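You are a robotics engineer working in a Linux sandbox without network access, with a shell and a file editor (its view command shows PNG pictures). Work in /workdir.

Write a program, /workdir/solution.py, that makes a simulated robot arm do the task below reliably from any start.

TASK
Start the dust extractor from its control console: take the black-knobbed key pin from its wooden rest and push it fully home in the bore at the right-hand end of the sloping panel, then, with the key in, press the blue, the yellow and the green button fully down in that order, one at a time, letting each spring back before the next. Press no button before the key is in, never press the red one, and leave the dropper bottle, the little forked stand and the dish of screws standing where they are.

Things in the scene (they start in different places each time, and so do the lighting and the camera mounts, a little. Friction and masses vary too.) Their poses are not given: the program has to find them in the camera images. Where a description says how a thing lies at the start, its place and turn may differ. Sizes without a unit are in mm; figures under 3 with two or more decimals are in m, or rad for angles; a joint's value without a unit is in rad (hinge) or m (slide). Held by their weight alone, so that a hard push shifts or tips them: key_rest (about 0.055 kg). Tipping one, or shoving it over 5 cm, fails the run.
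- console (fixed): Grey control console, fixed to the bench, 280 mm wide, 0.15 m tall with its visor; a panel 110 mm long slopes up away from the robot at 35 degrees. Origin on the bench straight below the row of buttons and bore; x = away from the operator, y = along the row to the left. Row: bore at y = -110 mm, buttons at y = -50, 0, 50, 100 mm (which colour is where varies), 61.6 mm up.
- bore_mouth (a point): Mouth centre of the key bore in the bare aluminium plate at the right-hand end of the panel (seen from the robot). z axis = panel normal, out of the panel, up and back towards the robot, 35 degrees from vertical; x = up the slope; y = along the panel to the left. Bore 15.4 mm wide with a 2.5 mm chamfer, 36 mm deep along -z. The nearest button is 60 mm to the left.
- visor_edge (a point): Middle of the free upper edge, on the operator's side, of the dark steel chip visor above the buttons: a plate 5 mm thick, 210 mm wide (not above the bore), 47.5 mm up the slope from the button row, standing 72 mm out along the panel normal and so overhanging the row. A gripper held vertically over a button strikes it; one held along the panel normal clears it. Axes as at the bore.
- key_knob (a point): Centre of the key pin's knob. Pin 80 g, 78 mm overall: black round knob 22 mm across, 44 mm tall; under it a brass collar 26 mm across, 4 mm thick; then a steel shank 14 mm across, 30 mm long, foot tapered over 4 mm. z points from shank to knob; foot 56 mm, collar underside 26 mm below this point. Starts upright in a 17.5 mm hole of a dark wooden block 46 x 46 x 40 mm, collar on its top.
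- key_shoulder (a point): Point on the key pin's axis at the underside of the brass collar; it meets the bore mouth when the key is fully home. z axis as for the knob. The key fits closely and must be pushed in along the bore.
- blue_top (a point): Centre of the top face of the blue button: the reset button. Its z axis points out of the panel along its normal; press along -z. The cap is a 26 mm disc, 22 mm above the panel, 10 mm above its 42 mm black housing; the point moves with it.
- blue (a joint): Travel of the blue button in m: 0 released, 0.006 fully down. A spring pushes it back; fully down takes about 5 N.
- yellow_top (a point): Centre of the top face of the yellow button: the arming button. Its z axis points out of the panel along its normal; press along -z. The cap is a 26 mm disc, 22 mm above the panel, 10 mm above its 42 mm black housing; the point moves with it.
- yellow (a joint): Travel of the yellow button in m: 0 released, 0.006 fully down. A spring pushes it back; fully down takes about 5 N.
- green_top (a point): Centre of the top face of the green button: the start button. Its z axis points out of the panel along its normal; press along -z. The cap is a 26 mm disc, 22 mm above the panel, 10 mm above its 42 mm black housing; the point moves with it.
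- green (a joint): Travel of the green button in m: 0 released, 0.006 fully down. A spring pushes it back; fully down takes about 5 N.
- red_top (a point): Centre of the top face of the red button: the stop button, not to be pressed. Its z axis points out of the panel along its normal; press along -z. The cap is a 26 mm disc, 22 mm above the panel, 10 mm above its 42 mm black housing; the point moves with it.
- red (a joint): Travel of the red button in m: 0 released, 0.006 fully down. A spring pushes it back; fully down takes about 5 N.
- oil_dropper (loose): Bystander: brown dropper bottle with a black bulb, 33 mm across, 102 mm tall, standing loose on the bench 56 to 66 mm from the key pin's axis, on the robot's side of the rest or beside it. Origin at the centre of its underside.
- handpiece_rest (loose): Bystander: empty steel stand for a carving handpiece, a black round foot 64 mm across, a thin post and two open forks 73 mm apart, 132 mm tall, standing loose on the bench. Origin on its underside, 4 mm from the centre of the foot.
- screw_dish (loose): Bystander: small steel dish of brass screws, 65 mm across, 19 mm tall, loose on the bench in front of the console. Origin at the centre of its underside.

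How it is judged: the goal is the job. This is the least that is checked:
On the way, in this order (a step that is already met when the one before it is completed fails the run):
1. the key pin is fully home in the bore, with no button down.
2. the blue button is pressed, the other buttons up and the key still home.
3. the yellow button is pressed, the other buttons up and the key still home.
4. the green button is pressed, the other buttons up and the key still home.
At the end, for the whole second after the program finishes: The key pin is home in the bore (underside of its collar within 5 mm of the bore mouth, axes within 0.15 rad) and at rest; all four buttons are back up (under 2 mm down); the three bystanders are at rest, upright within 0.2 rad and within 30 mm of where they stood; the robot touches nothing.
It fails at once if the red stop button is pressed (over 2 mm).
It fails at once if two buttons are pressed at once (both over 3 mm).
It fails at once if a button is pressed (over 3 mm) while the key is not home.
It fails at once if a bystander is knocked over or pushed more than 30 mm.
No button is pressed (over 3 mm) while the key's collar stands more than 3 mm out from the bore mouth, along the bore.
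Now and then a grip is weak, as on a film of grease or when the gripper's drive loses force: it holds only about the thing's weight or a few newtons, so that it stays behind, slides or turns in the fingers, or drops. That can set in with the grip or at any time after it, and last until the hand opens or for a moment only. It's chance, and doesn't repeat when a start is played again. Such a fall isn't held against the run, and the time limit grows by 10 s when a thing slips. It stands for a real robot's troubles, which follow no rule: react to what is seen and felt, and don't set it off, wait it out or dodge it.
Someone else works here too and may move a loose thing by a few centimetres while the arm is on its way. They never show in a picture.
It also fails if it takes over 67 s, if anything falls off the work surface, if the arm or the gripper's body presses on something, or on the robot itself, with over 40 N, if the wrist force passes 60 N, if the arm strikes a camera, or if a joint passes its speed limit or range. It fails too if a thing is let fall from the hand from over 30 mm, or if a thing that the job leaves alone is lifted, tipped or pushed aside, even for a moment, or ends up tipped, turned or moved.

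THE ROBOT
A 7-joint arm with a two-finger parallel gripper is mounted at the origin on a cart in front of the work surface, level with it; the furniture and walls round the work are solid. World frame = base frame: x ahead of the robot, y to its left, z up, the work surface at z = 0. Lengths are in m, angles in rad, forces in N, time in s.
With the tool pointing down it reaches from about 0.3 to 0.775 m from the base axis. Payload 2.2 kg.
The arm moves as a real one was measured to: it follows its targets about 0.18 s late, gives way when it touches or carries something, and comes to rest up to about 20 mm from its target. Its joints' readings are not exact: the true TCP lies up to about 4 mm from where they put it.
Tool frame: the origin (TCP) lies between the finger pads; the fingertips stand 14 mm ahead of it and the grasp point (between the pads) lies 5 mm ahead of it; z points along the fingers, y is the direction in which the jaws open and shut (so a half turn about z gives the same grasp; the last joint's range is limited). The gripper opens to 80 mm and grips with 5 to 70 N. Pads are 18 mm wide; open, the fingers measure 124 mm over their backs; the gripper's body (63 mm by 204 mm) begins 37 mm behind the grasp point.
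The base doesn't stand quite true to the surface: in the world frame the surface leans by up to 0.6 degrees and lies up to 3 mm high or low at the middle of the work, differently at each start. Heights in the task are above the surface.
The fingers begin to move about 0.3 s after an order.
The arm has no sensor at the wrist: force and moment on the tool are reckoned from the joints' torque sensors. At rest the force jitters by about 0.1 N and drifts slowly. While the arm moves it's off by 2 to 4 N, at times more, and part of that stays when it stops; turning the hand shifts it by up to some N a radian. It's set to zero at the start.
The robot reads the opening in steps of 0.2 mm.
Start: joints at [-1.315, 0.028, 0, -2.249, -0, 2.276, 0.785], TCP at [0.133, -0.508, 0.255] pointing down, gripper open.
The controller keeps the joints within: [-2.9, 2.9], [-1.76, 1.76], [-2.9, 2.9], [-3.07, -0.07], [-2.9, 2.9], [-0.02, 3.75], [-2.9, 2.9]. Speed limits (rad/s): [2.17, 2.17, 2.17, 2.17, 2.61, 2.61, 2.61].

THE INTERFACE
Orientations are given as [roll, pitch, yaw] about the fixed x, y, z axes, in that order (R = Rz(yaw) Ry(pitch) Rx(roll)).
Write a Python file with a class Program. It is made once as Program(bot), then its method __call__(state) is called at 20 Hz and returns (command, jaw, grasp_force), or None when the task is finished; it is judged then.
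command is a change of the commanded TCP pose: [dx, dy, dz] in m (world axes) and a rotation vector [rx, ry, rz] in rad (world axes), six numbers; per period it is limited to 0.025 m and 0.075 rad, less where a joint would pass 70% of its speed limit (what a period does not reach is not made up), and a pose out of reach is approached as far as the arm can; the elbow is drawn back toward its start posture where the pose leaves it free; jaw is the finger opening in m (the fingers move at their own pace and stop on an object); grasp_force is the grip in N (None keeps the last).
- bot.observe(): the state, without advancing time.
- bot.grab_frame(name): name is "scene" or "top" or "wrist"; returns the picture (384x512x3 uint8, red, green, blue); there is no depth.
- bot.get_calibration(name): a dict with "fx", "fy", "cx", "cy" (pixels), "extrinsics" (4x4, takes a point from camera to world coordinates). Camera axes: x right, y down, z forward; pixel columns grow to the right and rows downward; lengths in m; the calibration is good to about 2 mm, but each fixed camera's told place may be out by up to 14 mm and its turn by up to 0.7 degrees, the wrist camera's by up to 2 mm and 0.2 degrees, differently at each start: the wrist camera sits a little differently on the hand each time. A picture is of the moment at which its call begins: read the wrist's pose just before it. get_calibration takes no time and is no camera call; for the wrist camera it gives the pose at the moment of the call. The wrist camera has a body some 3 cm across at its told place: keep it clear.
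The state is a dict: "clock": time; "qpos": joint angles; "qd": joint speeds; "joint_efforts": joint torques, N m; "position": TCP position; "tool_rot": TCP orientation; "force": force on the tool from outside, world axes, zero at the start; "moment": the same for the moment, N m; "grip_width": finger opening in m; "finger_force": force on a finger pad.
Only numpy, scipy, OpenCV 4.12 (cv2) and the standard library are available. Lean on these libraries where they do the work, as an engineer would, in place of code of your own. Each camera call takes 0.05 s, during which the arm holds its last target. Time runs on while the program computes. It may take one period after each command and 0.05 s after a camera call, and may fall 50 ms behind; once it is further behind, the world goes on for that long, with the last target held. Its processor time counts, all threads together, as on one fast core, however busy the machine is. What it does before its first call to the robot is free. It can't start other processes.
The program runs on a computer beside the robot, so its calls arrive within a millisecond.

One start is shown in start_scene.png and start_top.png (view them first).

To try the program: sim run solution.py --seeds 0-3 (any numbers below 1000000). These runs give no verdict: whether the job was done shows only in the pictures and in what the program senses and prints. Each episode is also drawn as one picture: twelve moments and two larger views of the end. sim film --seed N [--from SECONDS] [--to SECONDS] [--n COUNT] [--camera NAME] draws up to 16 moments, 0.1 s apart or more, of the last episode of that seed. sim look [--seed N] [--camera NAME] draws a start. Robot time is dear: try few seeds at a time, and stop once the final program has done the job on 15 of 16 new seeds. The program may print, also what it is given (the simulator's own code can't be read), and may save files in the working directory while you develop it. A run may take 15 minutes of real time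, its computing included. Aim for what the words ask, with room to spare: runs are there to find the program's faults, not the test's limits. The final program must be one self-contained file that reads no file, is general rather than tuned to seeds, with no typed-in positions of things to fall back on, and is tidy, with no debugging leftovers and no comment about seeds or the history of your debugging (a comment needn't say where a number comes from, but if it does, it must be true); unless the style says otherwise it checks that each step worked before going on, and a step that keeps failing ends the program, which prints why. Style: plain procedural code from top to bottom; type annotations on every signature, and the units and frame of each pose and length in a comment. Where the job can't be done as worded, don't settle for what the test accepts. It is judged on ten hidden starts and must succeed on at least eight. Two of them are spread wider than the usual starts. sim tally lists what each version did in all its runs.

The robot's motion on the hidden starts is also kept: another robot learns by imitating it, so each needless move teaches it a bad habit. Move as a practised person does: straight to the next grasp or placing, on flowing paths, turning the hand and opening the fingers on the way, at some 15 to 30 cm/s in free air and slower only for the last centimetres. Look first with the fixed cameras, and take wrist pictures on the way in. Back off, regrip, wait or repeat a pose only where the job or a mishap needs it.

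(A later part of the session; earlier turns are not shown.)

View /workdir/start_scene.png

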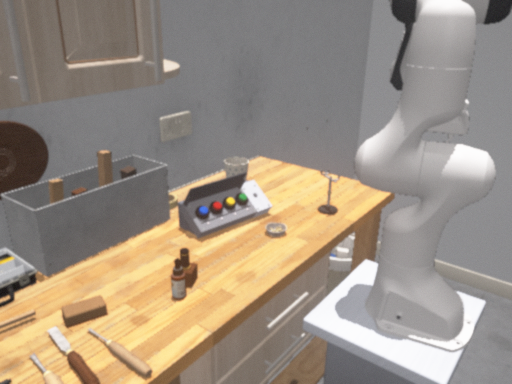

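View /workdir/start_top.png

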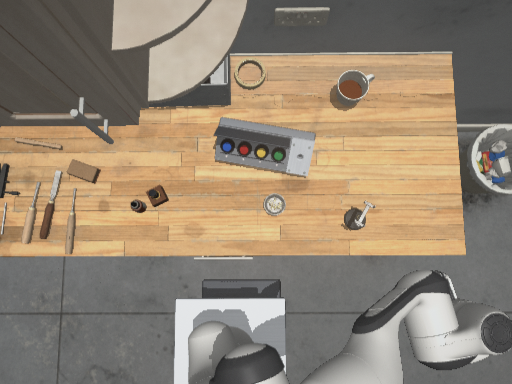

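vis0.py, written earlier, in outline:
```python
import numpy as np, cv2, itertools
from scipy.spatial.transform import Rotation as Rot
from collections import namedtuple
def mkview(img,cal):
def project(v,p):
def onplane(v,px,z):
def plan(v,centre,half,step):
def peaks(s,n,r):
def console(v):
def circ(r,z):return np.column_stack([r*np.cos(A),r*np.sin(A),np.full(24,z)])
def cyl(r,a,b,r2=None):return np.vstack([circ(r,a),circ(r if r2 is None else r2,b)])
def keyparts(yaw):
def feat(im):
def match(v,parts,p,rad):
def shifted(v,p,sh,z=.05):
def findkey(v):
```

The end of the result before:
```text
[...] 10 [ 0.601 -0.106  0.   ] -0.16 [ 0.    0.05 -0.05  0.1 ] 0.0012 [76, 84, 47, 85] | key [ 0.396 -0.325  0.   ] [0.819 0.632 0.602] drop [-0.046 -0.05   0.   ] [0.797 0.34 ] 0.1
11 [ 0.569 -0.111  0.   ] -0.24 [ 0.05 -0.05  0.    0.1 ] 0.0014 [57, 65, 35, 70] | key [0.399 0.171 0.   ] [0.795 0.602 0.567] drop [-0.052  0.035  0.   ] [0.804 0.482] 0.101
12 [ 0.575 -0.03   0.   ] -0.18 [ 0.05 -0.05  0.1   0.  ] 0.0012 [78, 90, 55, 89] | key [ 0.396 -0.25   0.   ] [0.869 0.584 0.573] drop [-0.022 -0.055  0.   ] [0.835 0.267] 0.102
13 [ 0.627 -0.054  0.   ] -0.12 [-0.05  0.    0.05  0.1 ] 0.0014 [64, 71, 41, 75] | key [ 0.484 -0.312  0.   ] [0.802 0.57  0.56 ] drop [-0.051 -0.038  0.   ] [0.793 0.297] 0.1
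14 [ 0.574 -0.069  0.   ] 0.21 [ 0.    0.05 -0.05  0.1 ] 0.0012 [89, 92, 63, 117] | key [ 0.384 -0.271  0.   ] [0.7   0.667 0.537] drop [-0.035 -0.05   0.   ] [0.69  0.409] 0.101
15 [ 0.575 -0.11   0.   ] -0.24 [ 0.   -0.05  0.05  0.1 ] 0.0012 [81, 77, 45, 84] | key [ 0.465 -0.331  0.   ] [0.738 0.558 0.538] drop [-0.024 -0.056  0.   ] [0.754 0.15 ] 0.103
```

```bash
cd /workdir; cat > explore.py <<'E'
import sys;sys.path.insert(0,'/workdir')
from vis0 import *
import pickle,os
def down(yaw,tilt=0):return Rot.from_euler('z',yaw)*Rot.from_euler('y',-tilt)*Rot.from_euler('x',np.pi)
class Program:
    def __init__(s,bot):
        s.bot=bot;s.log=[];s.fr=[];s.g=s.run();s.st=bot.observe();s.p=s.st['position'].copy();s.r=Rot.from_euler('xyz',s.st['tool_rot']);s.jaw=.08
    def __call__(s,st):
        s.st=st;c=next(s.g,None)
        if c is None: pickle.dump((s.log,s.fr,s.info),open('/workdir/data/ex_%.3f.pkl'%s.info[1][0],'wb'));return None
        s.log.append((st,s.p.copy(),s.r.as_rotvec()));return c,s.jaw,30
    def snap(s):
        st=s.bot.observe();c=s.bot.get_calibration('wrist');s.fr.append((st,c,s.bot.grab_frame('wrist')))
    def mv(s,p,r,T,hold=1.,snap=0):
        p0,r0=s.p.copy(),s.r;w=(r*r0.inv()).as_rotvec();n=int(T*20)
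        for i in range(1,n+1+int(hold*20)):
            u=min(1,i/n);u=u*u*(3-2*u);q=p0+(p-p0)*u;rr=Rot.from_rotvec(w*u)*r0
            c=np.r_[q-s.p,(rr*s.r.inv()).as_rotvec()];s.p,s.r=q,rr
            yield c
            if snap and i%snap==0:s.snap()
        s.snap()
    def run(s):
        v=mkview(s.bot.grab_frame('top'),s.bot.get_calibration('top'))
        c,yaw=console(v)[:2];k=findkey(v)[0][1];d=finddrop(v,k)[0][1];s.info=(c,k,d,yaw)
        a=np.arctan2(*(k-d)[1::-1]);gy=a-np.clip(a,-.5,.5)
        s.jaw=.05
        yield from s.mv(k+[0,0,.22],down(gy),3,snap=15)
        yield from s.mv(k+[0,0,.16],down(gy),1,.6)
        yield from s.mv(k+[0,0,.13],down(gy),1)
        for dd in ([.004,0,0],[.008,0,0],[.008,.004,0],[0,0,0]):
            yield from s.mv(k+[0,0,.13]+dd,down(gy),.3,.5)
        yield from s.mv(k+[0,0,.23],down(gy),1,0)
        R=down(yaw,.611);n=-R.apply([0,0,1]);b=c+Rot.from_euler('z',yaw).apply([0,-.11,.0616])
        yield from s.mv(b+n*.18,R,2,.6,snap=15)
        yield from s.mv(b+n*.09,R,1)
        s.jaw=0
        yield from s.mv(b+n*.09+R.apply([0,-.11,0]),R,1)
E
sim run explore.py --seeds 2,11 || sim run explore.py --seeds 2; ls data
```

```text
seed 2: ran (20.82 s, 0.12 s of it while the program computed)
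  peaks (forces smoothed over 0.04 s; joint_speed as a share of its limit): {'wrist_N': 0.86, 'joint_speed': 0.68}
seed 11: ran (20.82 s, 0.12 s of it while the program computed)
  peaks (forces smoothed over 0.04 s; joint_speed as a share of its limit): {'wrist_N': 1.7, 'joint_speed': 0.71}
seed 2 drawn, picture: /workdir/pics/film_18_2.png
seed 11 drawn, picture: /workdir/pics/film_18_11.png
2 run
ex_0.399.pkl
ex_0.485.pkl
s0.pkl
s1.pkl
s10.pkl
s11.pkl
s12.pkl
s13.pkl
s14.pkl
s15.pkl
s2.pkl
s3.pkl
s4.pkl
s5.pkl
s6.pkl
s7.pkl
s8.pkl
s9.pkl
```

```bash
cd /workdir; cat > ex_show.py <<'E'
import pickle,cv2,numpy as np,sys
from scipy.spatial.transform import Rotation as Rot
np.set_printoptions(precision=1,suppress=True,linewidth=200)
ims=[]
for f in ('0.399','0.485'):
    log,fr,info=pickle.load(open(f'data/ex_{f}.pkl','rb'))
    print(len(fr))
    ims+=[fr[i][2][...,::-1] for i in (2,5,6,7,-6,-5,-2,-1)]
    for st,p,r in log[::(3 if f=='0.399' else 9)]:
        print('%.2f'%st['clock'],p*1e3,(st['position']-p)*1e3,np.degrees((Rot.from_euler('xyz',st['tool_rot'])*Rot.from_rotvec(r).inv()).as_rotvec()),st['force'],round(st['grip_width']*1e3,1))
cv2.imwrite('pics/m.png',np.vstack([np.hstack(ims[k:k+4]) for k in range(0,16,4)]))
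E
python3 ex_show.py
```

View /workdir/pics/m.png

View /workdir/pics/film_18_2.png

```text
19
0.00 [ 132.7 -505.9  253.1] [-0.2 -0.6  0. ] [ 0.   0.  -0.1] [0. 0. 0.] 80.6
0.32 [ 135.9 -497.9  252.7] [-3.4 -8.6  0.4] [ 0.   0.  -0.9] [ 0.1 -0.   0.1] 80.6
0.47 [ 142.5 -481.   251.9] [ -9.6 -23.9  -0.4] [ 0.2  0.1 -2.6] [-0.5 -2.1  0.9] 80.6
0.62 [ 152.2 -456.3  250.7] [-14.2 -40.7  -3.7] [ 0.7  0.2 -4.3] [-1.9 -3.7 -0.3] 69.7
0.77 [ 164.5 -424.9  249.2] [-16.3 -54.7  -5.5] [ 1.   0.4 -5.8] [-1.2 -4.1  0.4] 54.9
0.92 [ 179.2 -387.7  247.3] [-17.8 -65.3  -4.7] [ 1.1  0.6 -6.8] [-1.2 -2.6  1.2] 50.2
1.12 [ 195.6 -345.8  245.3] [-17.1 -65.4  -2.6] [ 0.9  1.1 -6.8] [-1.1 -1.   0.9] 49.9
1.27 [ 213.6 -300.2  243. ] [-21.9 -77.3  -1.6] [ 1.   1.2 -8. ] [ 0.6 -0.8  1.2] 49.9
1.42 [ 232.6 -251.8  240.7] [-21.7 -82.4  -1.5] [ 1.2  1.2 -8.5] [ 0.4 -2.1  1.4] 49.9
1.57 [ 252.3 -201.8  238.2] [-19.8 -83.7  -0.9] [ 1.1  1.1 -8.5] [ 0.5 -1.9  1.7] 49.9
1.72 [ 272.2 -151.1  235.7] [-19.  -83.4  -0.5] [ 0.8  0.7 -8. ] [-0.1 -2.8  0.7] 49.9
1.92 [ 292.1 -100.7  233.3] [-18.  -72.2  -0.4] [ 0.2  0.3 -6.3] [ 2.2 -1.2  0.7] 49.9
2.07 [311.3 -51.7 230.9] [-22.9 -79.4   0.3] [ 0.3  0.  -6.9] [ 0.9 -2.2  0.8] 49.9
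2.22 [329.7  -5.  228.6] [-24.1 -76.3   0. ] [ 0.2  0.  -6.7] [ 4.3 -2.3  1. ] 49.9
2.37 [346.7  38.3 226.5] [-29.8 -71.    0.1] [-0.3  0.2 -6.3] [ 3.  -1.7  0.2] 49.9
2.52 [362.   77.1 224.6] [-32.8 -67.3   4. ] [-1.3 -0.4 -5.7] [ 2.3 -0.2  1.4] 49.9
2.72 [375.1 110.6 222.9] [-29.  -53.3   5.2] [-1.3 -0.9 -4.3] [ 1.1 -1.6  0.6] 49.9
2.87 [385.8 137.6 221.6] [-27.6 -51.7   4.6] [-0.8 -0.9 -4.1] [ 3.  -1.6  1.8] 49.9
3.02 [393.5 157.2 220.7] [-23.3 -42.1   3.9] [-0.7 -0.8 -3.1] [ 2.8 -0.3  1.9] 49.9
3.17 [397.8 168.3 220.1] [-17.8 -28.6   2.6] [-0.6 -0.6 -1.8] [ 1.5 -0.7  0.7] 49.9
3.32 [398.7 170.5 220. ] [-11.8 -13.6   0.7] [-0.4 -0.4 -0.3] [ 1.7 -1.  -0. ] 49.9
3.52 [398.7 170.5 220. ] [-7.7 -4.3 -1.3] [-0.1 -0.   0.6] [2.3 0.2 0.4] 49.9
3.67 [398.7 170.5 220. ] [-6.8 -4.7 -1.5] [-0.   0.1  0.7] [ 2.2 -0.1  0.5] 49.9
3.82 [398.7 170.5 220. ] [-6.7 -5.  -1. ] [0.  0.1 0.7] [2.6 0.3 0.1] 49.9
3.97 [398.7 170.5 220. ] [-6.8 -4.7 -0.6] [0.  0.1 0.7] [2.6 0.4 0.2] 49.9
4.12 [398.7 170.5 220. ] [-6.8 -4.5 -0.5] [0.1 0.1 0.7] [2.5 0.3 0.4] 49.9
4.32 [398.7 170.5 220. ] [-6.8 -4.4 -0.6] [0.1 0.1 0.7] [2.6 0.2 0.3] 49.9
4.52 [398.7 170.5 218.3] [-6.7 -4.4  1. ] [0.1 0.2 0.7] [2.8 0.2 0.4] 49.9
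4.67 [398.7 170.5 210.6] [-6.6 -4.3  8.5] [0.2 0.2 0.7] [2.8 0.1 0.7] 49.9
4.82 [398.7 170.5 198.9] [-5.5 -3.7 17.7] [0.2 0.  0.7] [3.2 0.9 1.3] 49.9
4.97 [398.7 170.5 185.5] [-3.5 -2.7 23.6] [ 0.2 -0.   0.7] [3.2 0.8 1.7] 49.9
5.12 [398.7 170.5 173. ] [-2.2 -2.3 23.7] [0.3 0.  0.7] [2.5 0.4 2. ] 49.9
5.27 [398.7 170.5 163.6] [-1.8 -2.3 18.8] [0.3 0.2 0.7] [3.3 0.3 2.1] 49.9
5.42 [398.7 170.5 160. ] [-1.8 -2.3 10.1] [0.3 0.3 0.7] [2.  0.2 2.1] 49.9
5.57 [398.7 170.5 160. ] [-1.7 -2.1  2.2] [0.4 0.5 0.6] [ 2.  -0.3  1.5] 49.9
5.72 [398.7 170.5 160. ] [-1.8 -2.  -0.3] [0.4 0.6 0.6] [ 2.6 -0.4  2. ] 49.9
5.87 [398.7 170.5 160. ] [-1.8 -1.8 -0.2] [0.4 0.6 0.6] [ 2.8 -0.8  2.2] 49.9
6.02 [398.7 170.5 160. ] [-1.9 -1.6 -0.2] [0.4 0.6 0.6] [ 2.8 -0.8  2.2] 49.9
6.22 [398.7 170.5 158.2] [-1.8 -1.7  1.7] [0.4 0.6 0.6] [ 2.7 -0.8  2.2] 49.9
6.37 [398.7 170.5 153.5] [-1.7 -1.7  6.4] [0.4 0.6 0.6] [ 2.5 -0.8  2.2] 49.9
6.52 [398.7 170.5 147.2] [-1.2 -1.7 11.3] [0.4 0.4 0.6] [ 2.5 -0.3  2.7] 49.9
6.67 [398.7 170.5 140.6] [-1.2 -1.7 13.2] [0.4 0.4 0.6] [1.8 0.5 2.6] 49.9
6.82 [398.7 170.5 134.7] [-1.3 -1.8 12.1] [0.4 0.4 0.6] [2.  1.1 0.7] 49.9
6.97 [398.7 170.5 130.8] [-1.3 -1.9  8.9] [0.4 0.4 0.6] [2.5 1.7 0.9] 49.9
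7.12 [398.7 170.5 130. ] [-1.3 -1.9  4.1] [0.4 0.5 0.6] [2.1 1.8 1.2] 49.9
7.27 [398.7 170.5 130. ] [-1.5 -1.9  0.9] [0.4 0.6 0.6] [1.7 1.9 1.6] 49.9
7.42 [398.7 170.5 130. ] [-1.6 -1.9  0.4] [0.3 0.6 0.6] [1.8 1.6 2.1] 49.9
7.57 [398.7 170.5 130. ] [-1.6 -1.9  0.4] [0.3 0.6 0.6] [1.9 1.5 2.1] 49.9
7.72 [398.7 170.5 130. ] [-1.6 -1.9  0.3] [0.3 0.6 0.6] [1.9 1.6 2.1] 49.9
7.87 [398.7 170.5 130. ] [-1.5 -2.   0.3] [0.3 0.6 0.6] [2.  1.5 1.8] 49.9
8.02 [398.7 170.5 130. ] [-1.5 -2.   0.3] [0.2 0.5 0.7] [1.9 1.5 1.9] 49.9
8.22 [399.7 170.5 130. ] [-2.5 -2.1  0.3] [0.2 0.5 0.7] [2.  1.4 1.9] 49.9
8.37 [402.4 170.5 130. ] [-5.1 -2.2  0.3] [0.2 0.5 0.7] [1.9 1.3 1.8] 49.9
8.52 [402.7 170.5 130. ] [-5.  -2.7  0.3] [0.2 0.5 0.6] [1.7 1.5 1.3] 49.9
8.67 [402.7 170.5 130. ] [-4.7 -3.3  0.4] [0.2 0.4 0.5] [1.3 1.8 0.9] 49.9
8.82 [402.7 170.5 130. ] [-4.6 -3.4  0.3] [0.2 0.4 0.5] [1.1 1.9 0.8] 49.9
8.97 [403.  170.5 130. ] [-4.9 -3.3  0.3] [0.2 0.4 0.5] [1.1 1.8 0.8] 49.9
9.17 [405.7 170.5 130. ] [-7.6 -3.3  0.3] [0.1 0.4 0.5] [1.1 1.7 0.8] 49.9
9.32 [406.7 170.5 130. ] [-8.3 -3.7  0.4] [0.2 0.4 0.5] [1.1 1.9 0.8] 49.9
9.47 [406.7 170.5 130. ] [-7.6 -4.3  0.5] [0.2 0.3 0.4] [0.6 2.1 0.8] 49.9
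9.62 [406.7 170.5 130. ] [-7.2 -4.3  0.5] [0.1 0.3 0.3] [0.5 2.  0.6] 49.9
9.77 [406.7 170.5 130. ] [-7.1 -4.3  0.5] [0.1 0.3 0.3] [0.5 2.2 0.9] 49.9
9.97 [406.7 172.5 130. ] [-7.2 -6.2  0.4] [0.1 0.3 0.4] [0.3 2.2 1. ] 49.9
10.12 [406.7 174.5 130. ] [-7.1 -7.7  0.5] [0.1 0.3 0.4] [0.6 2.  1.1] 49.9
10.27 [406.7 174.5 130. ] [-7.1 -5.7  0.6] [0.1 0.3 0.7] [1.6 0.9 2. ] 49.9
10.42 [406.7 174.5 130. ] [-7.  -4.5  0.5] [0.1 0.3 0.8] [1.9 1.2 1.4] 49.9
10.57 [406.7 174.5 130. ] [-6.9 -4.6  0.3] [0.1 0.3 0.8] [1.9 1.2 1.4] 49.9
10.77 [404.6 173.5 130. ] [-4.7 -3.8  0.3] [0.1 0.3 0.8] [2.  1.  1.3] 49.9
10.92 [399.3 170.8 130. ] [ 0.6 -1.1  0.3] [0.1 0.3 0.8] [2.  1.  1.2] 49.9
11.07 [398.7 170.5 130. ] [ 1.3 -1.1  0.3] [0.1 0.3 0.7] [2.1 1.  1.5] 49.9
11.22 [398.7 170.5 130. ] [ 0.9 -1.5 -0. ] [0.1 0.3 0.7] [2.2 1.1 1.3] 49.9
11.37 [398.7 170.5 130. ] [ 0.7 -1.6 -0.2] [0.  0.3 0.7] [2.6 1.1 1.3] 49.9
11.52 [398.7 170.5 130.7] [ 0.7 -1.6 -0.9] [0.  0.3 0.7] [2.7 1.  1.3] 49.9
11.72 [398.7 170.5 140.4] [  0.7  -1.6 -10.6] [0.  0.3 0.7] [2.6 1.  1.3] 49.9
11.87 [398.7 170.5 158.2] [  0.8  -1.6 -28.1] [0.  0.3 0.7] [2.2 0.9 0.7] 49.9
12.02 [398.7 170.5 180. ] [  1.7  -1.3 -43.4] [ 0.1 -0.   0.7] [ 3.4  0.9 -0.4] 49.9
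12.17 [398.7 170.5 201.8] [  1.7  -1.5 -47.7] [-0.  -0.   0.8] [ 3.1  0.5 -0.1] 49.9
12.32 [398.7 170.5 219.6] [  2.3  -1.6 -41.2] [-0.1 -0.2  0.8] [ 3.5 -0.1 -0.8] 49.9
12.47 [398.7 170.5 229.3] [  2.2  -1.8 -28. ] [-0.2 -0.4  0.8] [ 3.6  0.7 -0.1] 49.9
12.67 [399.  167.9 229.8] [ 1.   0.4 -9.5] [-0.1 -0.4  0.8] [ 2.6  0.3 -1.9] 49.9
12.82 [400.6 154.9 229.1] [-0.6 12.8 -5.6] [0.2 0.7 1.1] [ 2.9  0.5 -1.9] 49.9
12.97 [403.3 132.7 227.8] [-1.7 30.9 -4.3] [0.6 2.8 1. ] [ 2.6  2.3 -1.8] 49.9
13.12 [406.9 103.2 226.1] [-0.8 46.7 -3.4] [0.7 4.8 0.9] [2.7 4.7 0.3] 49.9
13.27 [411.1  68.2 224.1] [ 0.7 55.8 -3.3] [0.7 5.7 0.5] [1.  2.1 0.7] 49.9
13.47 [415.8  29.4 221.9] [ 2.7 48.1 -3.7] [ 0.7  5.2 -0. ] [2.4 2.1 0.7] 49.9
13.62 [420.8 -11.1 219.5] [-0.1 58.1 -2.7] [1.1 6.3 0.2] [-0.4  1.1  0.9] 49.9
13.77 [425.7 -51.7 217.2] [-0.5 63.3 -1.2] [1.3 6.4 0.4] [ 1.   1.9 -0.7] 49.9
13.92 [430.4 -90.4 214.9] [-2.6 59.9  1.6] [1.4 6.  0.3] [ 1.1  2.1 -0.3] 49.9
14.07 [ 434.6 -125.4  212.9] [-5.6 54.5  5.5] [1.6 5.1 0.2] [0.4 1.2 2.3] 49.9
14.27 [ 438.2 -155.   211.2] [-7.  36.   5.8] [1.1 3.2 0.1] [0.5 2.  2.9] 49.9
14.42 [ 440.9 -177.1  209.9] [-10.7  35.6   2.4] [1.2 3.5 0.2] [-1.1  1.1  1.7] 49.9
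14.57 [ 442.5 -190.1  209.2] [-11.1  36.8   0.6] [1.5 3.2 0.4] [-0.6  0.5  2.1] 49.9
14.72 [ 442.8 -192.8  209. ] [-9.  29.  -0.3] [1.6 2.2 0.4] [-0.   1.6  3.7] 49.9
14.87 [ 442.8 -192.8  209. ] [-7.8 21.3 -1.1] [1.6 1.6 0.2] [-0.4  2.1  3.6] 49.9
15.07 [ 442.8 -192.8  209. ] [-7.4 18.7 -1.2] [1.5 1.5 0.1] [-0.7  2.5  3.5] 49.9
15.22 [ 442.8 -192.8  209. ] [-7.3 18.5 -1.2] [1.5 1.4 0.1] [-0.7  2.5  3.6] 49.9
15.37 [ 443.2 -192.8  208.5] [-7.6 18.4 -0.7] [1.5 1.4 0.1] [-0.7  2.5  3.6] 49.9
15.57 [ 448.  -194.   201.4] [-12.4  19.5   6.2] [1.5 1.4 0.1] [-0.7  2.7  3.7] 49.9
15.72 [ 456.9 -196.2  188.3] [-19.9  21.7  16.1] [1.8 1.3 0.2] [-0.3  0.9  4.7] 49.9
15.87 [ 467.9 -198.9  172.2] [-27.2  25.4  25.8] [2.2 1.3 0.3] [-0.5 -0.4  4.4] 49.9
16.02 [ 478.8 -201.6  156.1] [-33.6  28.2  35.8] [2.2 1.3 0.3] [-1.2  0.5  3.7] 49.9
16.17 [ 487.7 -203.8  143. ] [-37.6  28.2  43.5] [1.8 1.3 0.1] [-0.1  0.5  2.8] 49.9
16.32 [ 492.6 -205.   135.9] [-37.4  26.2  46.4] [ 0.8  1.4 -0.3] [-0.2  1.2  2.3] 49.9
16.47 [ 492.9 -205.1  135.3] [-32.   26.   42.7] [ 0.2  1.4 -0.3] [-0.6  1.1  1.4] 49.9
16.62 [ 492.9 -205.1  135.3] [-29.7  26.   38.4] [ 0.3  1.6 -0. ] [-0.3  1.1  1.5] 49.9
16.77 [ 492.9 -205.1  135.3] [-30.4  22.9  35.7] [ 0.4  1.8 -0.1] [-0.4  1.4  1.5] 49.9
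16.92 [ 492.9 -205.1  135.3] [-30.6  21.4  34.4] [ 0.3  1.8 -0.1] [-0.9  1.9  1.4] 49.9
17.07 [ 492.9 -205.1  135.3] [-29.9  22.6  34.3] [ 0.3  1.8 -0.1] [-1.2  1.1  1.2] 49.9
17.22 [ 492.9 -205.1  135.3] [-29.7  23.3  34.5] [ 0.3  1.9 -0. ] [-1.2  0.1  0.8] 49.9
17.37 [ 492.9 -205.1  135.3] [-29.7  23.2  34.6] [ 0.3  1.9 -0. ] [-1.4  0.2  0.5] 49.9
17.57 [ 494.5 -198.6  135.3] [-31.3  16.5  34.5] [ 0.3  1.9 -0. ] [-0.9  0.1  0.3] 49.9
17.72 [ 498.6 -182.   135.3] [-35.1   1.1  34.3] [ 0.3  1.9 -0.1] [-0.6 -0.6  0. ] 49.9
17.87 [ 504.1 -159.6  135.3] [-38.5 -13.1  34. ] [ 0.5  1.8 -0.2] [-1.3 -1.7  0.6] 43.8
18.02 [ 509.9 -135.8  135.3] [-38.2 -15.4  33.8] [ 0.9  1.5 -0.1] [ 0.5 -1.7 -0.4] 29.3
18.17 [ 515.1 -114.9  135.3] [-36.7  -9.9  33.1] [1.1 1.4 0. ] [-0.3 -1.  -0.4] 14.3
18.32 [ 518.4 -101.2  135.3] [-34.8   0.7  33.1] [1.1 1.3 0.2] [-0.3 -1.8  0.5] 1.6
18.47 [519.2 -98.2 135.3] [-31.7  16.1  34.3] [1.  1.2 0.3] [-1.4 -0.3  0.1] 0.5
18.62 [519.2 -98.2 135.3] [-29.7  24.8  35.8] [0.9 1.1 0.5] [-0.7  0.4  0.7] 0.5
18.77 [519.2 -98.2 135.3] [-29.6  23.7  36.3] [0.7 1.2 0.4] [-0.5  1.2  0.9] 0.5
18.92 [519.2 -98.2 135.3] [-29.7  22.5  35.9] [0.6 1.3 0.3] [-0.4  1.9  1.1] 0.5
19.07 [519.2 -98.2 135.3] [-29.8  21.7  35.4] [0.5 1.3 0.3] [-0.8  2.   1.5] 0.5
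19.22 [519.2 -98.2 135.3] [-29.7  21.5  35.2] [0.5 1.3 0.3] [-0.5  2.   1.4] 0.5
19.37 [519.2 -98.2 135.3] [-29.6  21.5  35.2] [0.5 1.3 0.3] [-0.6  2.1  1.4] 0.5
19
0.00 [ 132.8 -506.3  253.1] [-0.3 -0.2  0. ] [ 0.   0.  -0.1] [0. 0. 0.] 80.6
0.62 [ 158.6 -491.2  250.7] [-19.7 -12.1   1. ] [ 0.2  0.1 -4.8] [ 0.2 -0.1  0.7] 69.7
1.12 [ 216.1 -457.6  245.3] [-26.3 -21.4  -2.8] [ 0.7  0.3 -7.6] [-1.5 -3.2  2.1] 49.9
1.57 [ 291.2 -413.7  238.2] [-36.  -27.1  -1.4] [ 0.7  0.3 -9.8] [-0.6 -1.3  0.7] 49.9
2.08 [ 369.3 -368.   230.9] [-39.5 -21.    4.4] [ 0.3  0.1 -9.8] [-0.6 -1.3 -0.9] 49.9
2.52 [ 436.4 -328.8  224.6] [-37.9 -10.4   3. ] [ 0.3 -0.2 -8.5] [-0.7  1.4 -2.1] 49.9
3.02 [ 478.1 -304.4  220.7] [-24.2  -4.8   0.7] [ 0.2 -0.5 -5.4] [-0.6 -0.1 -1.3] 49.9
3.52 [ 485.1 -300.4  220. ] [-3.6  5.9 -2.4] [ 0.2 -0.8 -1.4] [ 0.7 -0.4  1. ] 49.9
3.98 [ 485.1 -300.4  220. ] [-4.1  3.7 -2.6] [-0.1 -0.7 -1.2] [1.  0.8 1.8] 49.9
4.53 [ 485.1 -300.4  218.3] [-4.3  3.  -1.2] [-0.4 -0.5 -1.1] [1.9 1.3 2.6] 49.9
4.97 [ 485.1 -300.4  185.5] [-4.9  3.2 21.3] [-0.1  0.1 -1. ] [1.9 0.8 3.3] 49.9
5.42 [ 485.1 -300.4  160. ] [-1.3  1.5  7.9] [ 0.4  0.1 -1.1] [-1.   2.2  2.6] 49.9
5.88 [ 485.1 -300.4  160. ] [-1.   1.2 -1.9] [ 0.3  0.3 -1. ] [-1.3  1.8  3. ] 49.9
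6.38 [ 485.1 -300.4  153.5] [-1.2  0.7  4.4] [ 0.   0.4 -0.9] [-0.8  2.   2.5] 49.9
6.83 [ 485.1 -300.4  134.7] [-0.7  0.3 10.8] [-0.1  0.4 -0.9] [0.  1.6 2.3] 49.9
7.28 [ 485.1 -300.4  130. ] [-0.9  0.1 -0.3] [-0.1  0.5 -0.8] [-1.6  1.8  2.5] 49.9
7.72 [ 485.1 -300.4  130. ] [-1.  -0.1 -0.7] [-0.2  0.5 -0.8] [-1.7  2.1  2.1] 49.9
8.22 [ 486.1 -300.4  130. ] [-2.1 -0.2 -0.7] [-0.3  0.6 -0.7] [-1.7  2.2  2.1] 49.9
8.68 [ 489.1 -300.4  130. ] [-3.9  1.5 -0.7] [-0.3  0.5 -0.6] [-1.8  1.1  1.3] 49.9
9.18 [ 492.  -300.4  130. ] [-6.9  1.5 -0.8] [-0.3  0.6 -0.7] [-1.5  0.9  0.9] 49.9
9.62 [ 493.1 -300.4  130. ] [-6.6  3.4 -0.7] [-0.3  0.5 -0.6] [-2.2  0.2  1. ] 49.9
10.12 [ 493.1 -296.4  130. ] [-6.5 -0.4 -0.7] [-0.3  0.5 -0.6] [-2.   0.1  0.4] 49.9
10.57 [ 493.1 -296.4  130. ] [-4.9  2.2 -0.7] [-0.2  0.5 -0.4] [-1.8 -0.4 -0.2] 49.9
11.07 [ 485.1 -300.4  130. ] [ 1.2  3.  -0.7] [-0.3  0.6 -0.6] [ 0.   0.8 -0.1] 49.9
11.53 [ 485.1 -300.4  130.7] [-0.6  0.1 -1.5] [-0.4  0.6 -0.7] [0.1 1.5 0.4] 49.9
12.03 [ 485.1 -300.4  180. ] [  1.3  -1.  -42.9] [-0.7  0.  -0.7] [ 0.5  0.3 -1.5] 49.9
12.47 [ 485.1 -300.4  229.3] [  1.   -1.9 -26.3] [-1.  -0.2 -0.8] [ 0.1  0.9 -1.2] 49.9
12.97 [ 480.4 -289.   227.8] [  5.1 -11.8  -3.6] [-0.4  3.   0. ] [-1.  -0.2 -1. ] 49.9
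13.47 [ 467.8 -257.9  221.9] [ 14.3 -21.4  -4.9] [0.5 5.  0.7] [-1.3 -0.9  0.4] 49.9
13.93 [ 453.2 -221.7  214.9] [ 16.3 -23.8  -3.3] [1.2 6.  1.2] [ 1.7 -0.5 -0.8] 49.9
14.43 [ 442.6 -195.6  209.9] [  8.1 -13.2  -4.9] [1.2 4.  0.5] [1.8 0.6 0.6] 49.9
14.88 [ 440.7 -190.9  209. ] [-4.  -1.3 -7.8] [0.9 1.6 0. ] [-0.   0.7 -0.4] 49.9
15.38 [ 441.1 -191.   208.5] [-3.1 -0.4 -6.4] [0.9 1.4 0.1] [-0.7  1.6 -0.4] 49.9
15.88 [ 466.  -196.2  172.2] [-25.1   6.8  26.6] [0.8 0.3 0. ] [-2.   3.1  1.7] 49.9
16.32 [ 490.9 -201.4  135.9] [-20.5   5.2  17.6] [ 0.8  0.8 -0.1] [-0.6  1.6  0.8] 49.9
16.77 [ 491.2 -201.4  135.3] [-6.4  0.4 -1.7] [0.1 1.5 0.2] [-1.1  1.6  0.4] 49.9
17.23 [ 491.2 -201.4  135.3] [-4.3 -1.4  1.3] [-0.5  1.1  0.6] [-1.5  1.6 -1.3] 49.9
17.73 [ 496.1 -178.2  135.3] [ -7.5 -23.6   1.7] [-0.9  1.   0.9] [-1.6  0.  -1.2] 49.9
18.18 [ 510.2 -110.6  135.3] [-10.5 -31.6  -0.4] [1.3 0.3 0.3] [0.1 0.8 1.6] 14.3
18.62 [513.7 -93.8 135.3] [-5.5  2.3 -0.6] [0.5 0.6 1.7] [-1.6  1.7  0.3] 0.5
19.07 [513.7 -93.8 135.3] [-2.7 -2.1  2.4] [-0.5  0.6  0.3] [-2.1  3.5 -0.5] 0.5
```

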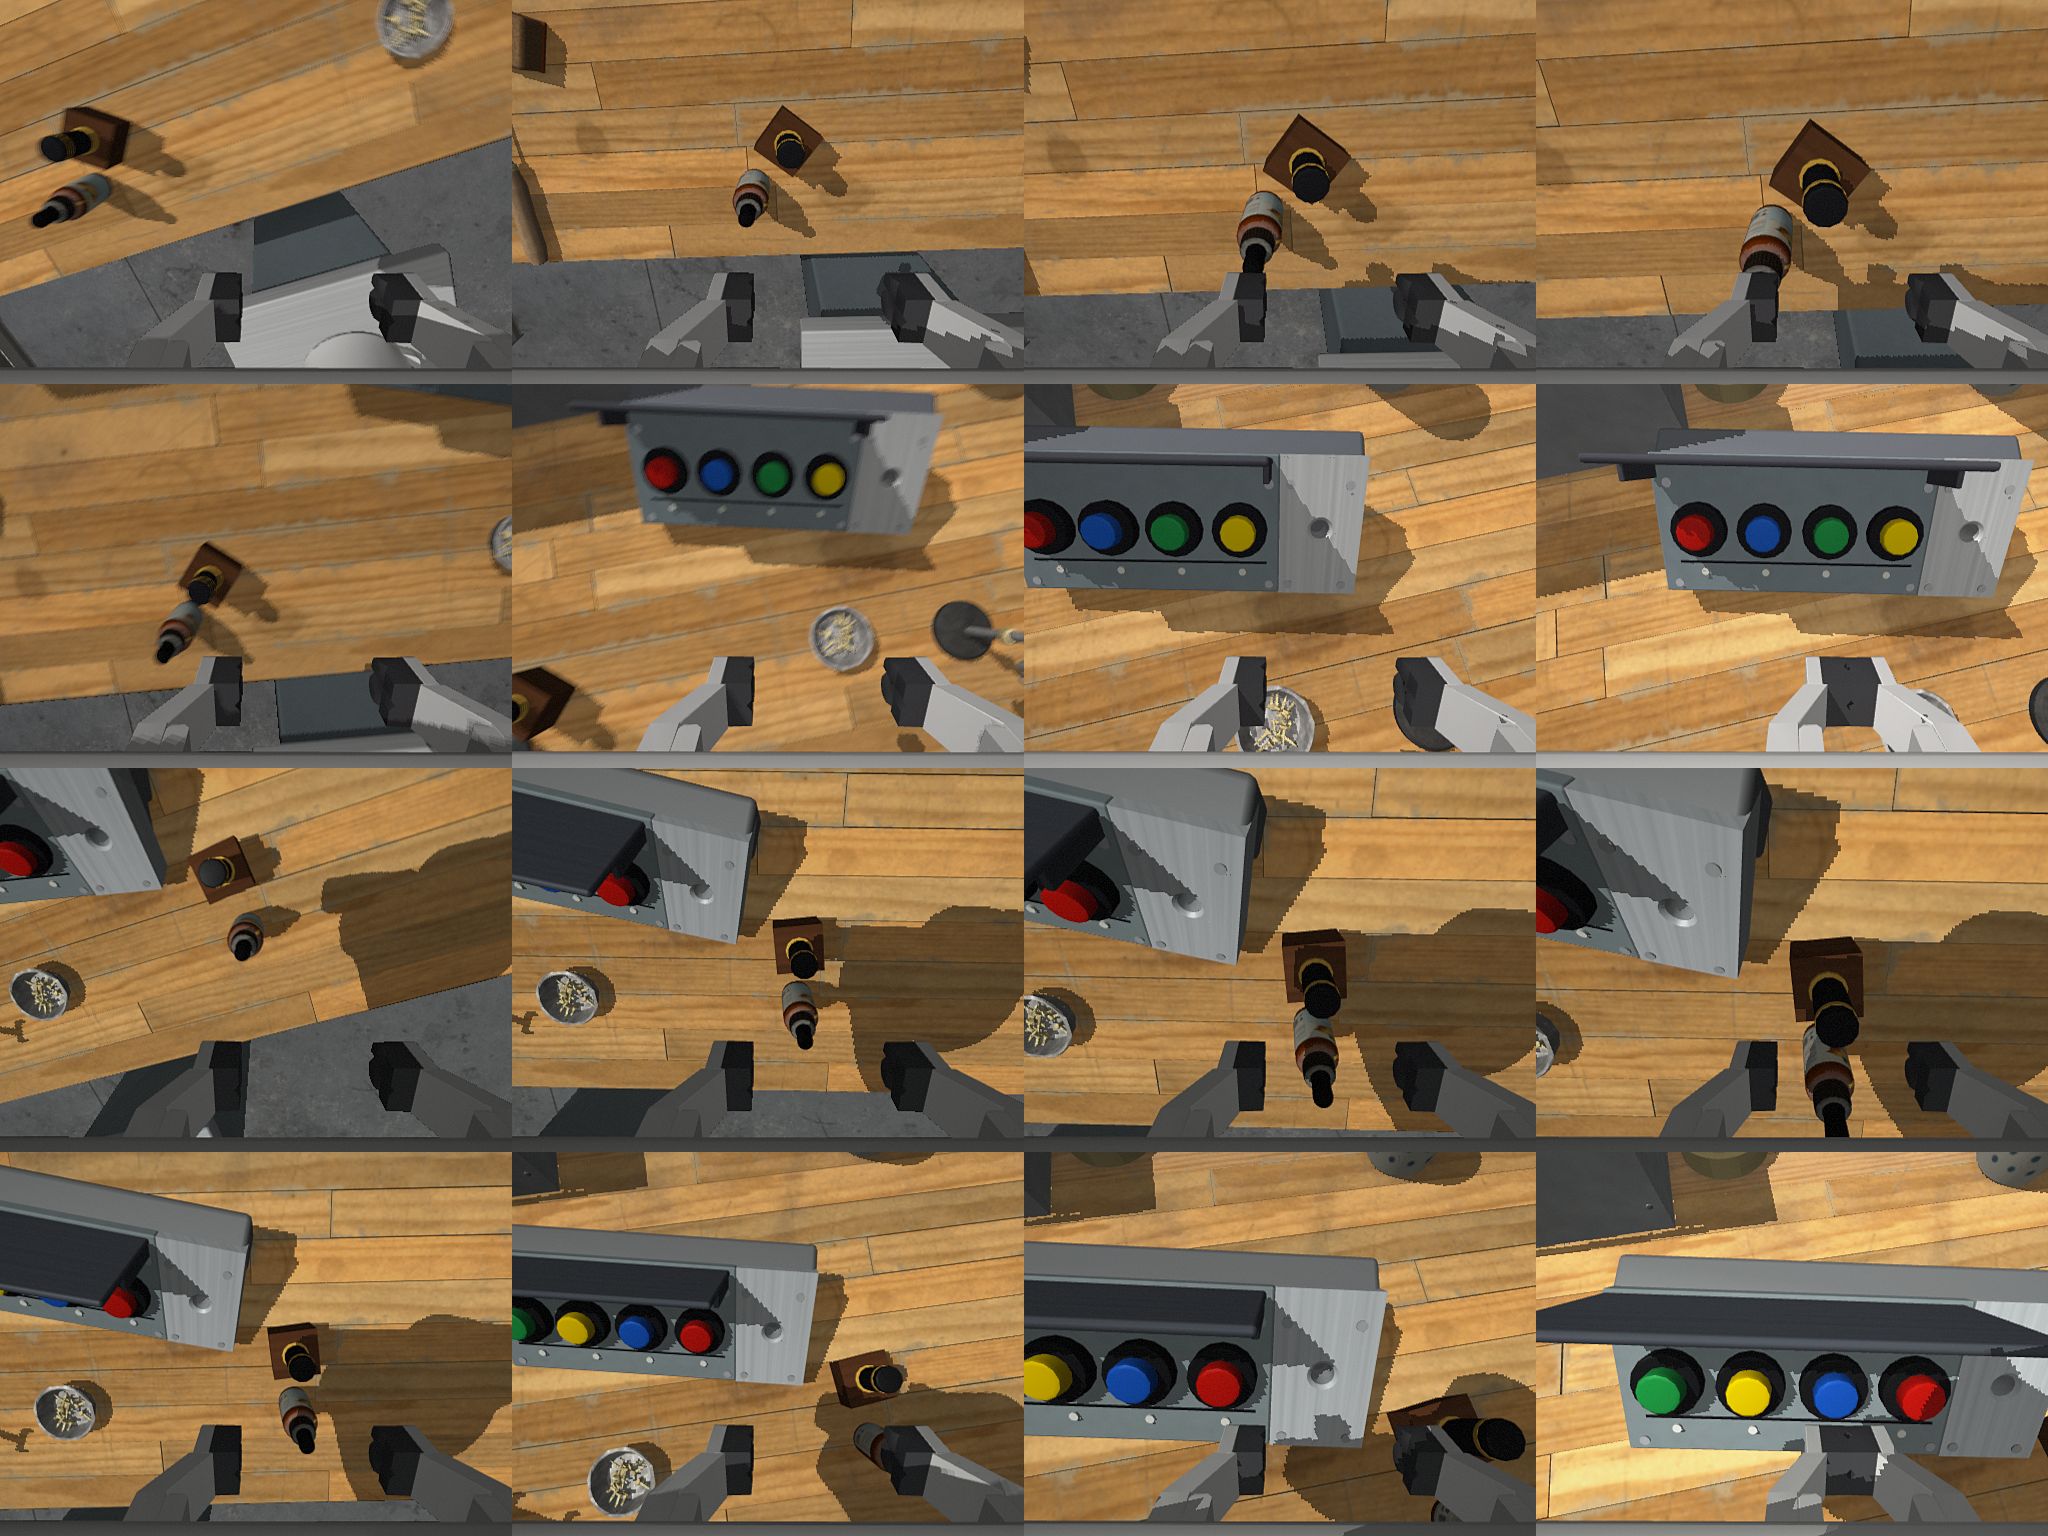

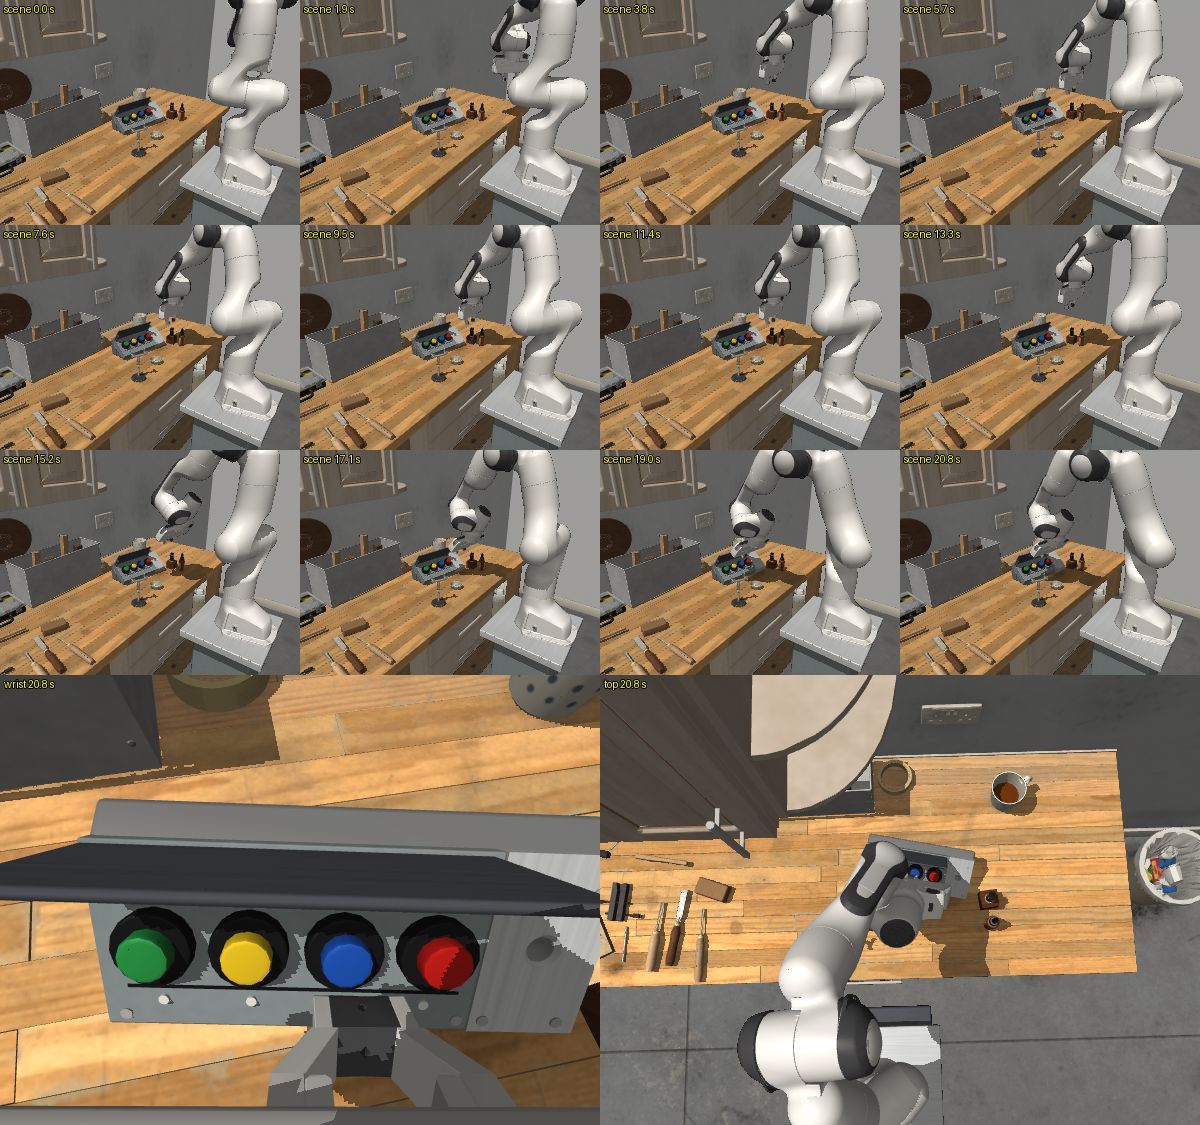

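```bash
cd /workdir; cat > t.py <<'E'
import pickle,numpy as np
from scipy.spatial.transform import Rotation as Rot
np.set_printoptions(precision=2,suppress=True,linewidth=200)
def fk(q):
    a=[0,0,0,.0825,-.0825,0,.088];d=[.333,0,.316,0,.384,0,0];al=np.pi/2*np.array([0,-1,1,1,-1,1,1]);T=np.eye(4)
    for i in range(7):
        c,s,ca,sa=np.cos(q[i]),np.sin(q[i]),np.cos(al[i]),np.sin(al[i])
        T=T@np.array([[c,-s,0,a[i]],[s*ca,c*ca,-sa,-sa*d[i]],[s*sa,c*sa,ca,ca*d[i]],[0,0,0,1]])
    return T
for f in ('0.399','0.485'):
    log,fr,info=pickle.load(open(f'data/ex_{f}.pkl','rb'))
    for st,p,r in log[230::6]:
        T=fk(st['qpos']);print('%.2f'%st['clock'],st['qpos'],st['qd'],1e3*T[:3,:3].T@(st['position']-T[:3,3]))
E
python3 t.py
```

```text
12.27 [ 0.36 -0.05  0.04 -2.61 -0.    2.57  1.26] [ 0.01 -0.43 -0.01  0.06 -0.   -0.47  0.  ] [ -0.   -0.  205.6]
12.57 [ 0.36 -0.15  0.04 -2.59 -0.    2.45  1.26] [ 0.01 -0.24 -0.01  0.04  0.   -0.25 -0.  ] [ -0.   -0.  205.6]
12.92 [ 0.36 -0.18  0.03 -2.59 -0.    2.42  1.26] [-0.   -0.   -0.09  0.    0.    0.   -0.  ] [ -0.   -0.  205.6]
13.22 [ 0.33 -0.19 -0.01 -2.62 -0.05  2.47  1.26] [-0.26 -0.13 -0.16 -0.26 -0.32  0.39 -0.  ] [ -0.   -0.  205.6]
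13.57 [ 0.21 -0.24 -0.08 -2.73 -0.17  2.64  1.22] [-0.33 -0.11 -0.16 -0.25 -0.29  0.48 -0.15] [ -0.   -0.  205.6]
13.87 [ 0.08 -0.25 -0.15 -2.8  -0.27  2.84  1.15] [-0.51 -0.   -0.31 -0.22 -0.29  0.75 -0.36] [ -0.   -0.  205.6]
14.17 [-0.02 -0.22 -0.27 -2.84 -0.3   3.07  1.  ] [ 0.01  0.25 -0.64 -0.01 -0.01  0.73 -0.57] [ -0.   -0.  205.6]
14.52 [ 0.21 -0.15 -0.62 -2.84 -0.22  3.24  0.81] [ 1.25  0.07 -1.41  0.03  0.19  0.3  -0.36] [ -0.   -0.  205.6]
14.82 [ 0.55 -0.14 -1.02 -2.82 -0.2   3.3   0.74] [ 0.64 -0.   -0.73  0.05  0.04  0.08 -0.13] [ -0.   -0.  205.6]
15.17 [ 0.61 -0.14 -1.08 -2.81 -0.18  3.31  0.72] [ 0.02  0.   -0.    0.    0.05 -0.   -0.04] [ -0.   -0.  205.6]
15.52 [ 0.62 -0.14 -1.08 -2.81 -0.16  3.31  0.7 ] [ 0.04  0.   -0.03  0.    0.04  0.   -0.03] [ -0.   -0.  205.6]
15.82 [ 0.87 -0.14 -1.32 -2.8  -0.15  3.33  0.69] [ 1.45  0.03 -1.4   0.07  0.1   0.11 -0.06] [ -0.   -0.  205.6]
16.12 [ 1.32 -0.14 -1.75 -2.78 -0.06  3.36  0.63] [ 1.54 -0.   -1.39  0.1   0.49  0.13 -0.37] [ -0.   -0.  205.6]
16.42 [ 1.75 -0.15 -2.12 -2.74  0.14  3.4   0.47] [ 1.   -0.13 -0.76  0.13  0.73  0.09 -0.59] [ -0.   -0.  205.6]
16.72 [ 1.84 -0.19 -2.18 -2.72  0.26  3.41  0.36] [ 0.   -0.09 -0.    0.03  0.23  0.02 -0.26] [ -0.    0.  205.6]
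17.02 [ 1.84 -0.2  -2.17 -2.71  0.33  3.41  0.3 ] [-0.01 -0.02  0.08  0.02  0.22  0.01 -0.17] [ -0.   -0.  205.6]
17.32 [ 1.83 -0.21 -2.14 -2.7   0.39  3.42  0.25] [-0.05 -0.02  0.08  0.02  0.17  0.   -0.15] [ -0.   -0.  205.6]
17.67 [ 1.82 -0.21 -2.12 -2.7   0.44  3.42  0.2 ] [ 0.   -0.02  0.06  0.01  0.17  0.02 -0.11] [ -0.   -0.  205.6]
17.97 [ 1.9  -0.22 -2.12 -2.69  0.55  3.44  0.17] [ 0.63  0.   -0.12  0.03  0.57  0.13 -0.11] [ -0.    0.  205.6]
18.27 [ 2.14 -0.22 -2.2  -2.67  0.75  3.48  0.12] [ 0.82 -0.   -0.28  0.12  0.74  0.11 -0.26] [ -0.    0.  205.6]
18.57 [ 2.31 -0.22 -2.25 -2.64  0.92  3.5   0.04] [ 0.17 -0.   -0.01  0.07  0.28  0.04 -0.16] [ -0.    0.  205.6]
18.87 [ 2.31 -0.22 -2.25 -2.63  0.96  3.5   0.01] [-0.   -0.02  0.    0.02  0.08  0.01 -0.1 ] [ -0.    0.  205.6]
19.17 [ 2.3  -0.23 -2.23 -2.62  0.98  3.51 -0.02] [-0.07 -0.03  0.07  0.02  0.07  0.02 -0.08] [ -0.    0.  205.6]
12.28 [-0.57  0.29  0.02 -2.14 -0.03  2.44  0.26] [ 0.   -0.32  0.    0.05  0.01 -0.35 -0.01] [ -0.   -0.  205.6]
12.57 [-0.57  0.21  0.02 -2.12 -0.02  2.35  0.26] [ 0.   -0.17 -0.    0.03  0.01 -0.19 -0.  ] [ -0.   -0.  205.6]
12.93 [-0.57  0.19  0.02 -2.12 -0.02  2.33  0.26] [ 0.   -0.    0.   -0.    0.07 -0.   -0.  ] [ -0.   -0.  205.6]
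13.22 [-0.56  0.18  0.02 -2.17  0.02  2.4   0.26] [ 0.04 -0.14 -0.   -0.34  0.21  0.46 -0.02] [ -0.   -0.  205.6]
13.57 [-0.56  0.11  0.03 -2.32  0.12  2.58  0.24] [ 0.03 -0.2   0.05 -0.41  0.31  0.5  -0.08] [ -0.   -0.  205.6]
13.88 [-0.54  0.05  0.05 -2.46  0.28  2.78  0.17] [ 0.13 -0.18  0.09 -0.49  0.8   0.72 -0.42] [ -0.   -0.  205.6]
14.18 [-0.46  0.    0.07 -2.57  0.64  2.98 -0.06] [ 0.37 -0.1   0.03 -0.26  1.65  0.56 -1.15] [ -0.   -0.  205.6]
14.53 [-0.36 -0.01  0.08 -2.6   1.18  3.09 -0.46] [ 0.25 -0.04  0.    0.01  1.75  0.19 -1.46] [ -0.   -0.  205.6]
14.82 [-0.32 -0.02  0.08 -2.58  1.55  3.11 -0.79] [ 0.03  0.   -0.    0.06  0.41  0.   -0.39] [ -0.   -0.  205.6]
15.18 [-0.32 -0.02  0.08 -2.58  1.57  3.11 -0.81] [ 0.01  0.   -0.   -0.    0.    0.   -0.  ] [ -0.   -0.  205.6]
15.53 [-0.31 -0.02  0.07 -2.58  1.57  3.11 -0.81] [ 0.01 -0.   -0.01  0.    0.01  0.   -0.  ] [ -0.   -0.  205.6]
15.82 [-0.31 -0.01  0.07 -2.56  1.69  3.11 -0.92] [ 0.03  0.17 -0.03  0.22  0.79  0.   -0.8 ] [ -0.   -0.  205.6]
16.12 [-0.28  0.1   0.03 -2.45  1.94  3.11 -1.18] [ 0.21  0.51 -0.26  0.44  0.7  -0.02 -0.74] [ -0.   -0.  205.6]
16.43 [-0.19  0.24 -0.07 -2.34  2.07  3.09 -1.31] [ 0.28  0.35 -0.31  0.25  0.17 -0.09 -0.13] [ -0.   -0.  205.6]
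16.73 [-0.12  0.29 -0.14 -2.31  2.08  3.07 -1.31] [ 0.2   0.   -0.19  0.01  0.   -0.03 -0.  ] [ -0.   -0.  205.6]
17.02 [-0.07  0.29 -0.19 -2.31  2.08  3.06 -1.31] [ 0.15 -0.   -0.16  0.    0.   -0.03  0.  ] [ -0.   -0.  205.6]
17.32 [-0.03  0.29 -0.23 -2.31  2.08  3.05 -1.31] [ 0.13  0.01 -0.13 -0.   -0.   -0.03 -0.  ] [ -0.   -0.  205.6]
17.68 [ 0.01  0.29 -0.27 -2.31  2.08  3.05 -1.31] [ 0.12  0.01 -0.09 -0.   -0.   -0.    0.02] [ -0.   -0.  205.6]
17.98 [ 0.09  0.29 -0.31 -2.31  2.14  3.05 -1.31] [ 0.48  0.01 -0.17 -0.    0.4   0.03 -0.  ] [ -0.   -0.  205.6]
18.27 [ 0.28  0.3  -0.38 -2.3   2.26  3.08 -1.31] [ 0.68  0.06 -0.33  0.03  0.33  0.1   0.  ] [ -0.   -0.  205.6]
18.57 [ 0.45  0.33 -0.48 -2.3   2.31  3.09 -1.3 ] [ 0.44  0.08 -0.32 -0.   -0.   -0.    0.17] [ -0.   -0.  205.6]
18.88 [ 0.54  0.35 -0.57 -2.3   2.3   3.09 -1.25] [ 0.24  0.06 -0.24  0.   -0.13  0.    0.22] [ -0.   -0.  205.6]
19.18 [ 0.61  0.37 -0.63 -2.3   2.26  3.08 -1.19] [ 0.21  0.07 -0.19 -0.   -0.1  -0.05  0.18] [ -0.   -0.  205.6]
```

```bash
cd /workdir; cat > kin.py <<'E'
import pickle,numpy as np
from scipy.spatial.transform import Rotation as Rot
np.set_printoptions(precision=2,suppress=True,linewidth=200)
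a_=[0,0,0,.0825,-.0825,0,.088];d_=[.333,0,.316,0,.384,0,0];al=np.pi/2*np.array([0,-1,1,1,-1,1,1])
TT=np.eye(4);TT[:3,:3]=Rot.from_euler('z',-np.pi/4).as_matrix();TT[2,3]=.2056
def fk(q):
    T=np.eye(4);Z=[];O=[]
    for i in range(7):
        c,s,ca,sa=np.cos(q[i]),np.sin(q[i]),np.cos(al[i]),np.sin(al[i])
        T=T@np.array([[c,-s,0,a_[i]],[s*ca,c*ca,-sa,-sa*d_[i]],[s*sa,c*sa,ca,ca*d_[i]],[0,0,0,1]]);Z.append(T[:3,2]);O.append(T[:3,3])
    T=T@TT;Z=np.array(Z);return T,np.vstack([np.cross(Z,T[:3,3]-np.array(O)).T,Z.T])
Q0=np.array([-1.315,.028,0,-2.249,0,2.276,.785]);VM=np.array([2.17]*4+[2.61]*3)
LO=np.array([-2.9,-1.76,-2.9,-3.07,-2.9,-.02,-2.9]);HI=np.array([2.9,1.76,2.9,-.07,2.9,3.75,2.9])
def step(q,c,k=.02,w=np.ones(7),lam=1e-3,cap=1):
    T,J=fk(q);p=T[:3,3]+c[:3];R=Rot.from_rotvec(c[3:]).as_matrix()@T[:3,:3];x=q.copy()
    n=np.linalg.svd(J)[2][-1];x=x+n*np.clip(k*(n@(w*(Q0-q))),-cap,cap)
    for _ in range(3):
        T,J=fk(x);e=np.r_[p-T[:3,3],Rot.from_matrix(R@T[:3,:3].T).as_rotvec()]
        x=np.clip(x+J.T@np.linalg.solve(J@J.T+lam**2*np.eye(6),e),LO,HI)
    s=max(1,np.max(np.abs(x-q)/(VM*.7*.05)));return q+(x-q)/s,s
if __name__=='__main__':
    from scipy.optimize import least_squares
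    L=[pickle.load(open(f'data/ex_{f}.pkl','rb'))[0] for f in ('0.399','0.485')]
    def sim(log,**kw):
        q=log[0][0]['qpos'].copy();out=[q]
        for (s0,p0,r0),(s1,p1,r1) in zip(log,log[1:]):
            q,_=step(q,np.r_[p1-p0,(Rot.from_rotvec(r1)*Rot.from_rotvec(r0).inv()).as_rotvec()],**kw);out.append(q)
        return np.array(out)
    def err(**kw):
        return np.concatenate([(sim(l,**kw)[:-5]-np.array([x[0]['qpos'] for x in l])[5:]).ravel() for l in L])
    for nm,w in (('all',np.ones(7)),('no1',np.array([0,1,1,1,1,1,1])),('no17',np.array([0,1,1,1,1,1,0])),('3',np.array([0,0,1,0,0,0,0]))):
        for k,cap in ((0,1),(.005,1),(.01,1),(.02,1),(.05,1),(.1,.015)):
            print(nm,k,cap,'%.3f'%err(k=k,w=w,cap=cap).std())
E
python3 kin.py
```

```text
all 0 1 0.509
all 0.005 1 0.479
all 0.01 1 0.470
all 0.02 1 0.469
all 0.05 1 0.466
all 0.1 0.015 0.250
no1 0 1 0.509
no1 0.005 1 0.181
no1 0.01 1 0.117
no1 0.02 1 0.059
no1 0.05 1 0.082
no1 0.1 0.015 0.064
no17 0 1 0.509
no17 0.005 1 0.179
no17 0.01 1 0.112
no17 0.02 1 0.042
no17 0.05 1 0.052
no17 0.1 0.015 0.061
3 0 1 0.509
3 0.005 1 0.197
3 0.01 1 0.137
3 0.02 1 0.081
3 0.05 1 0.097
3 0.1 0.015 0.083
```

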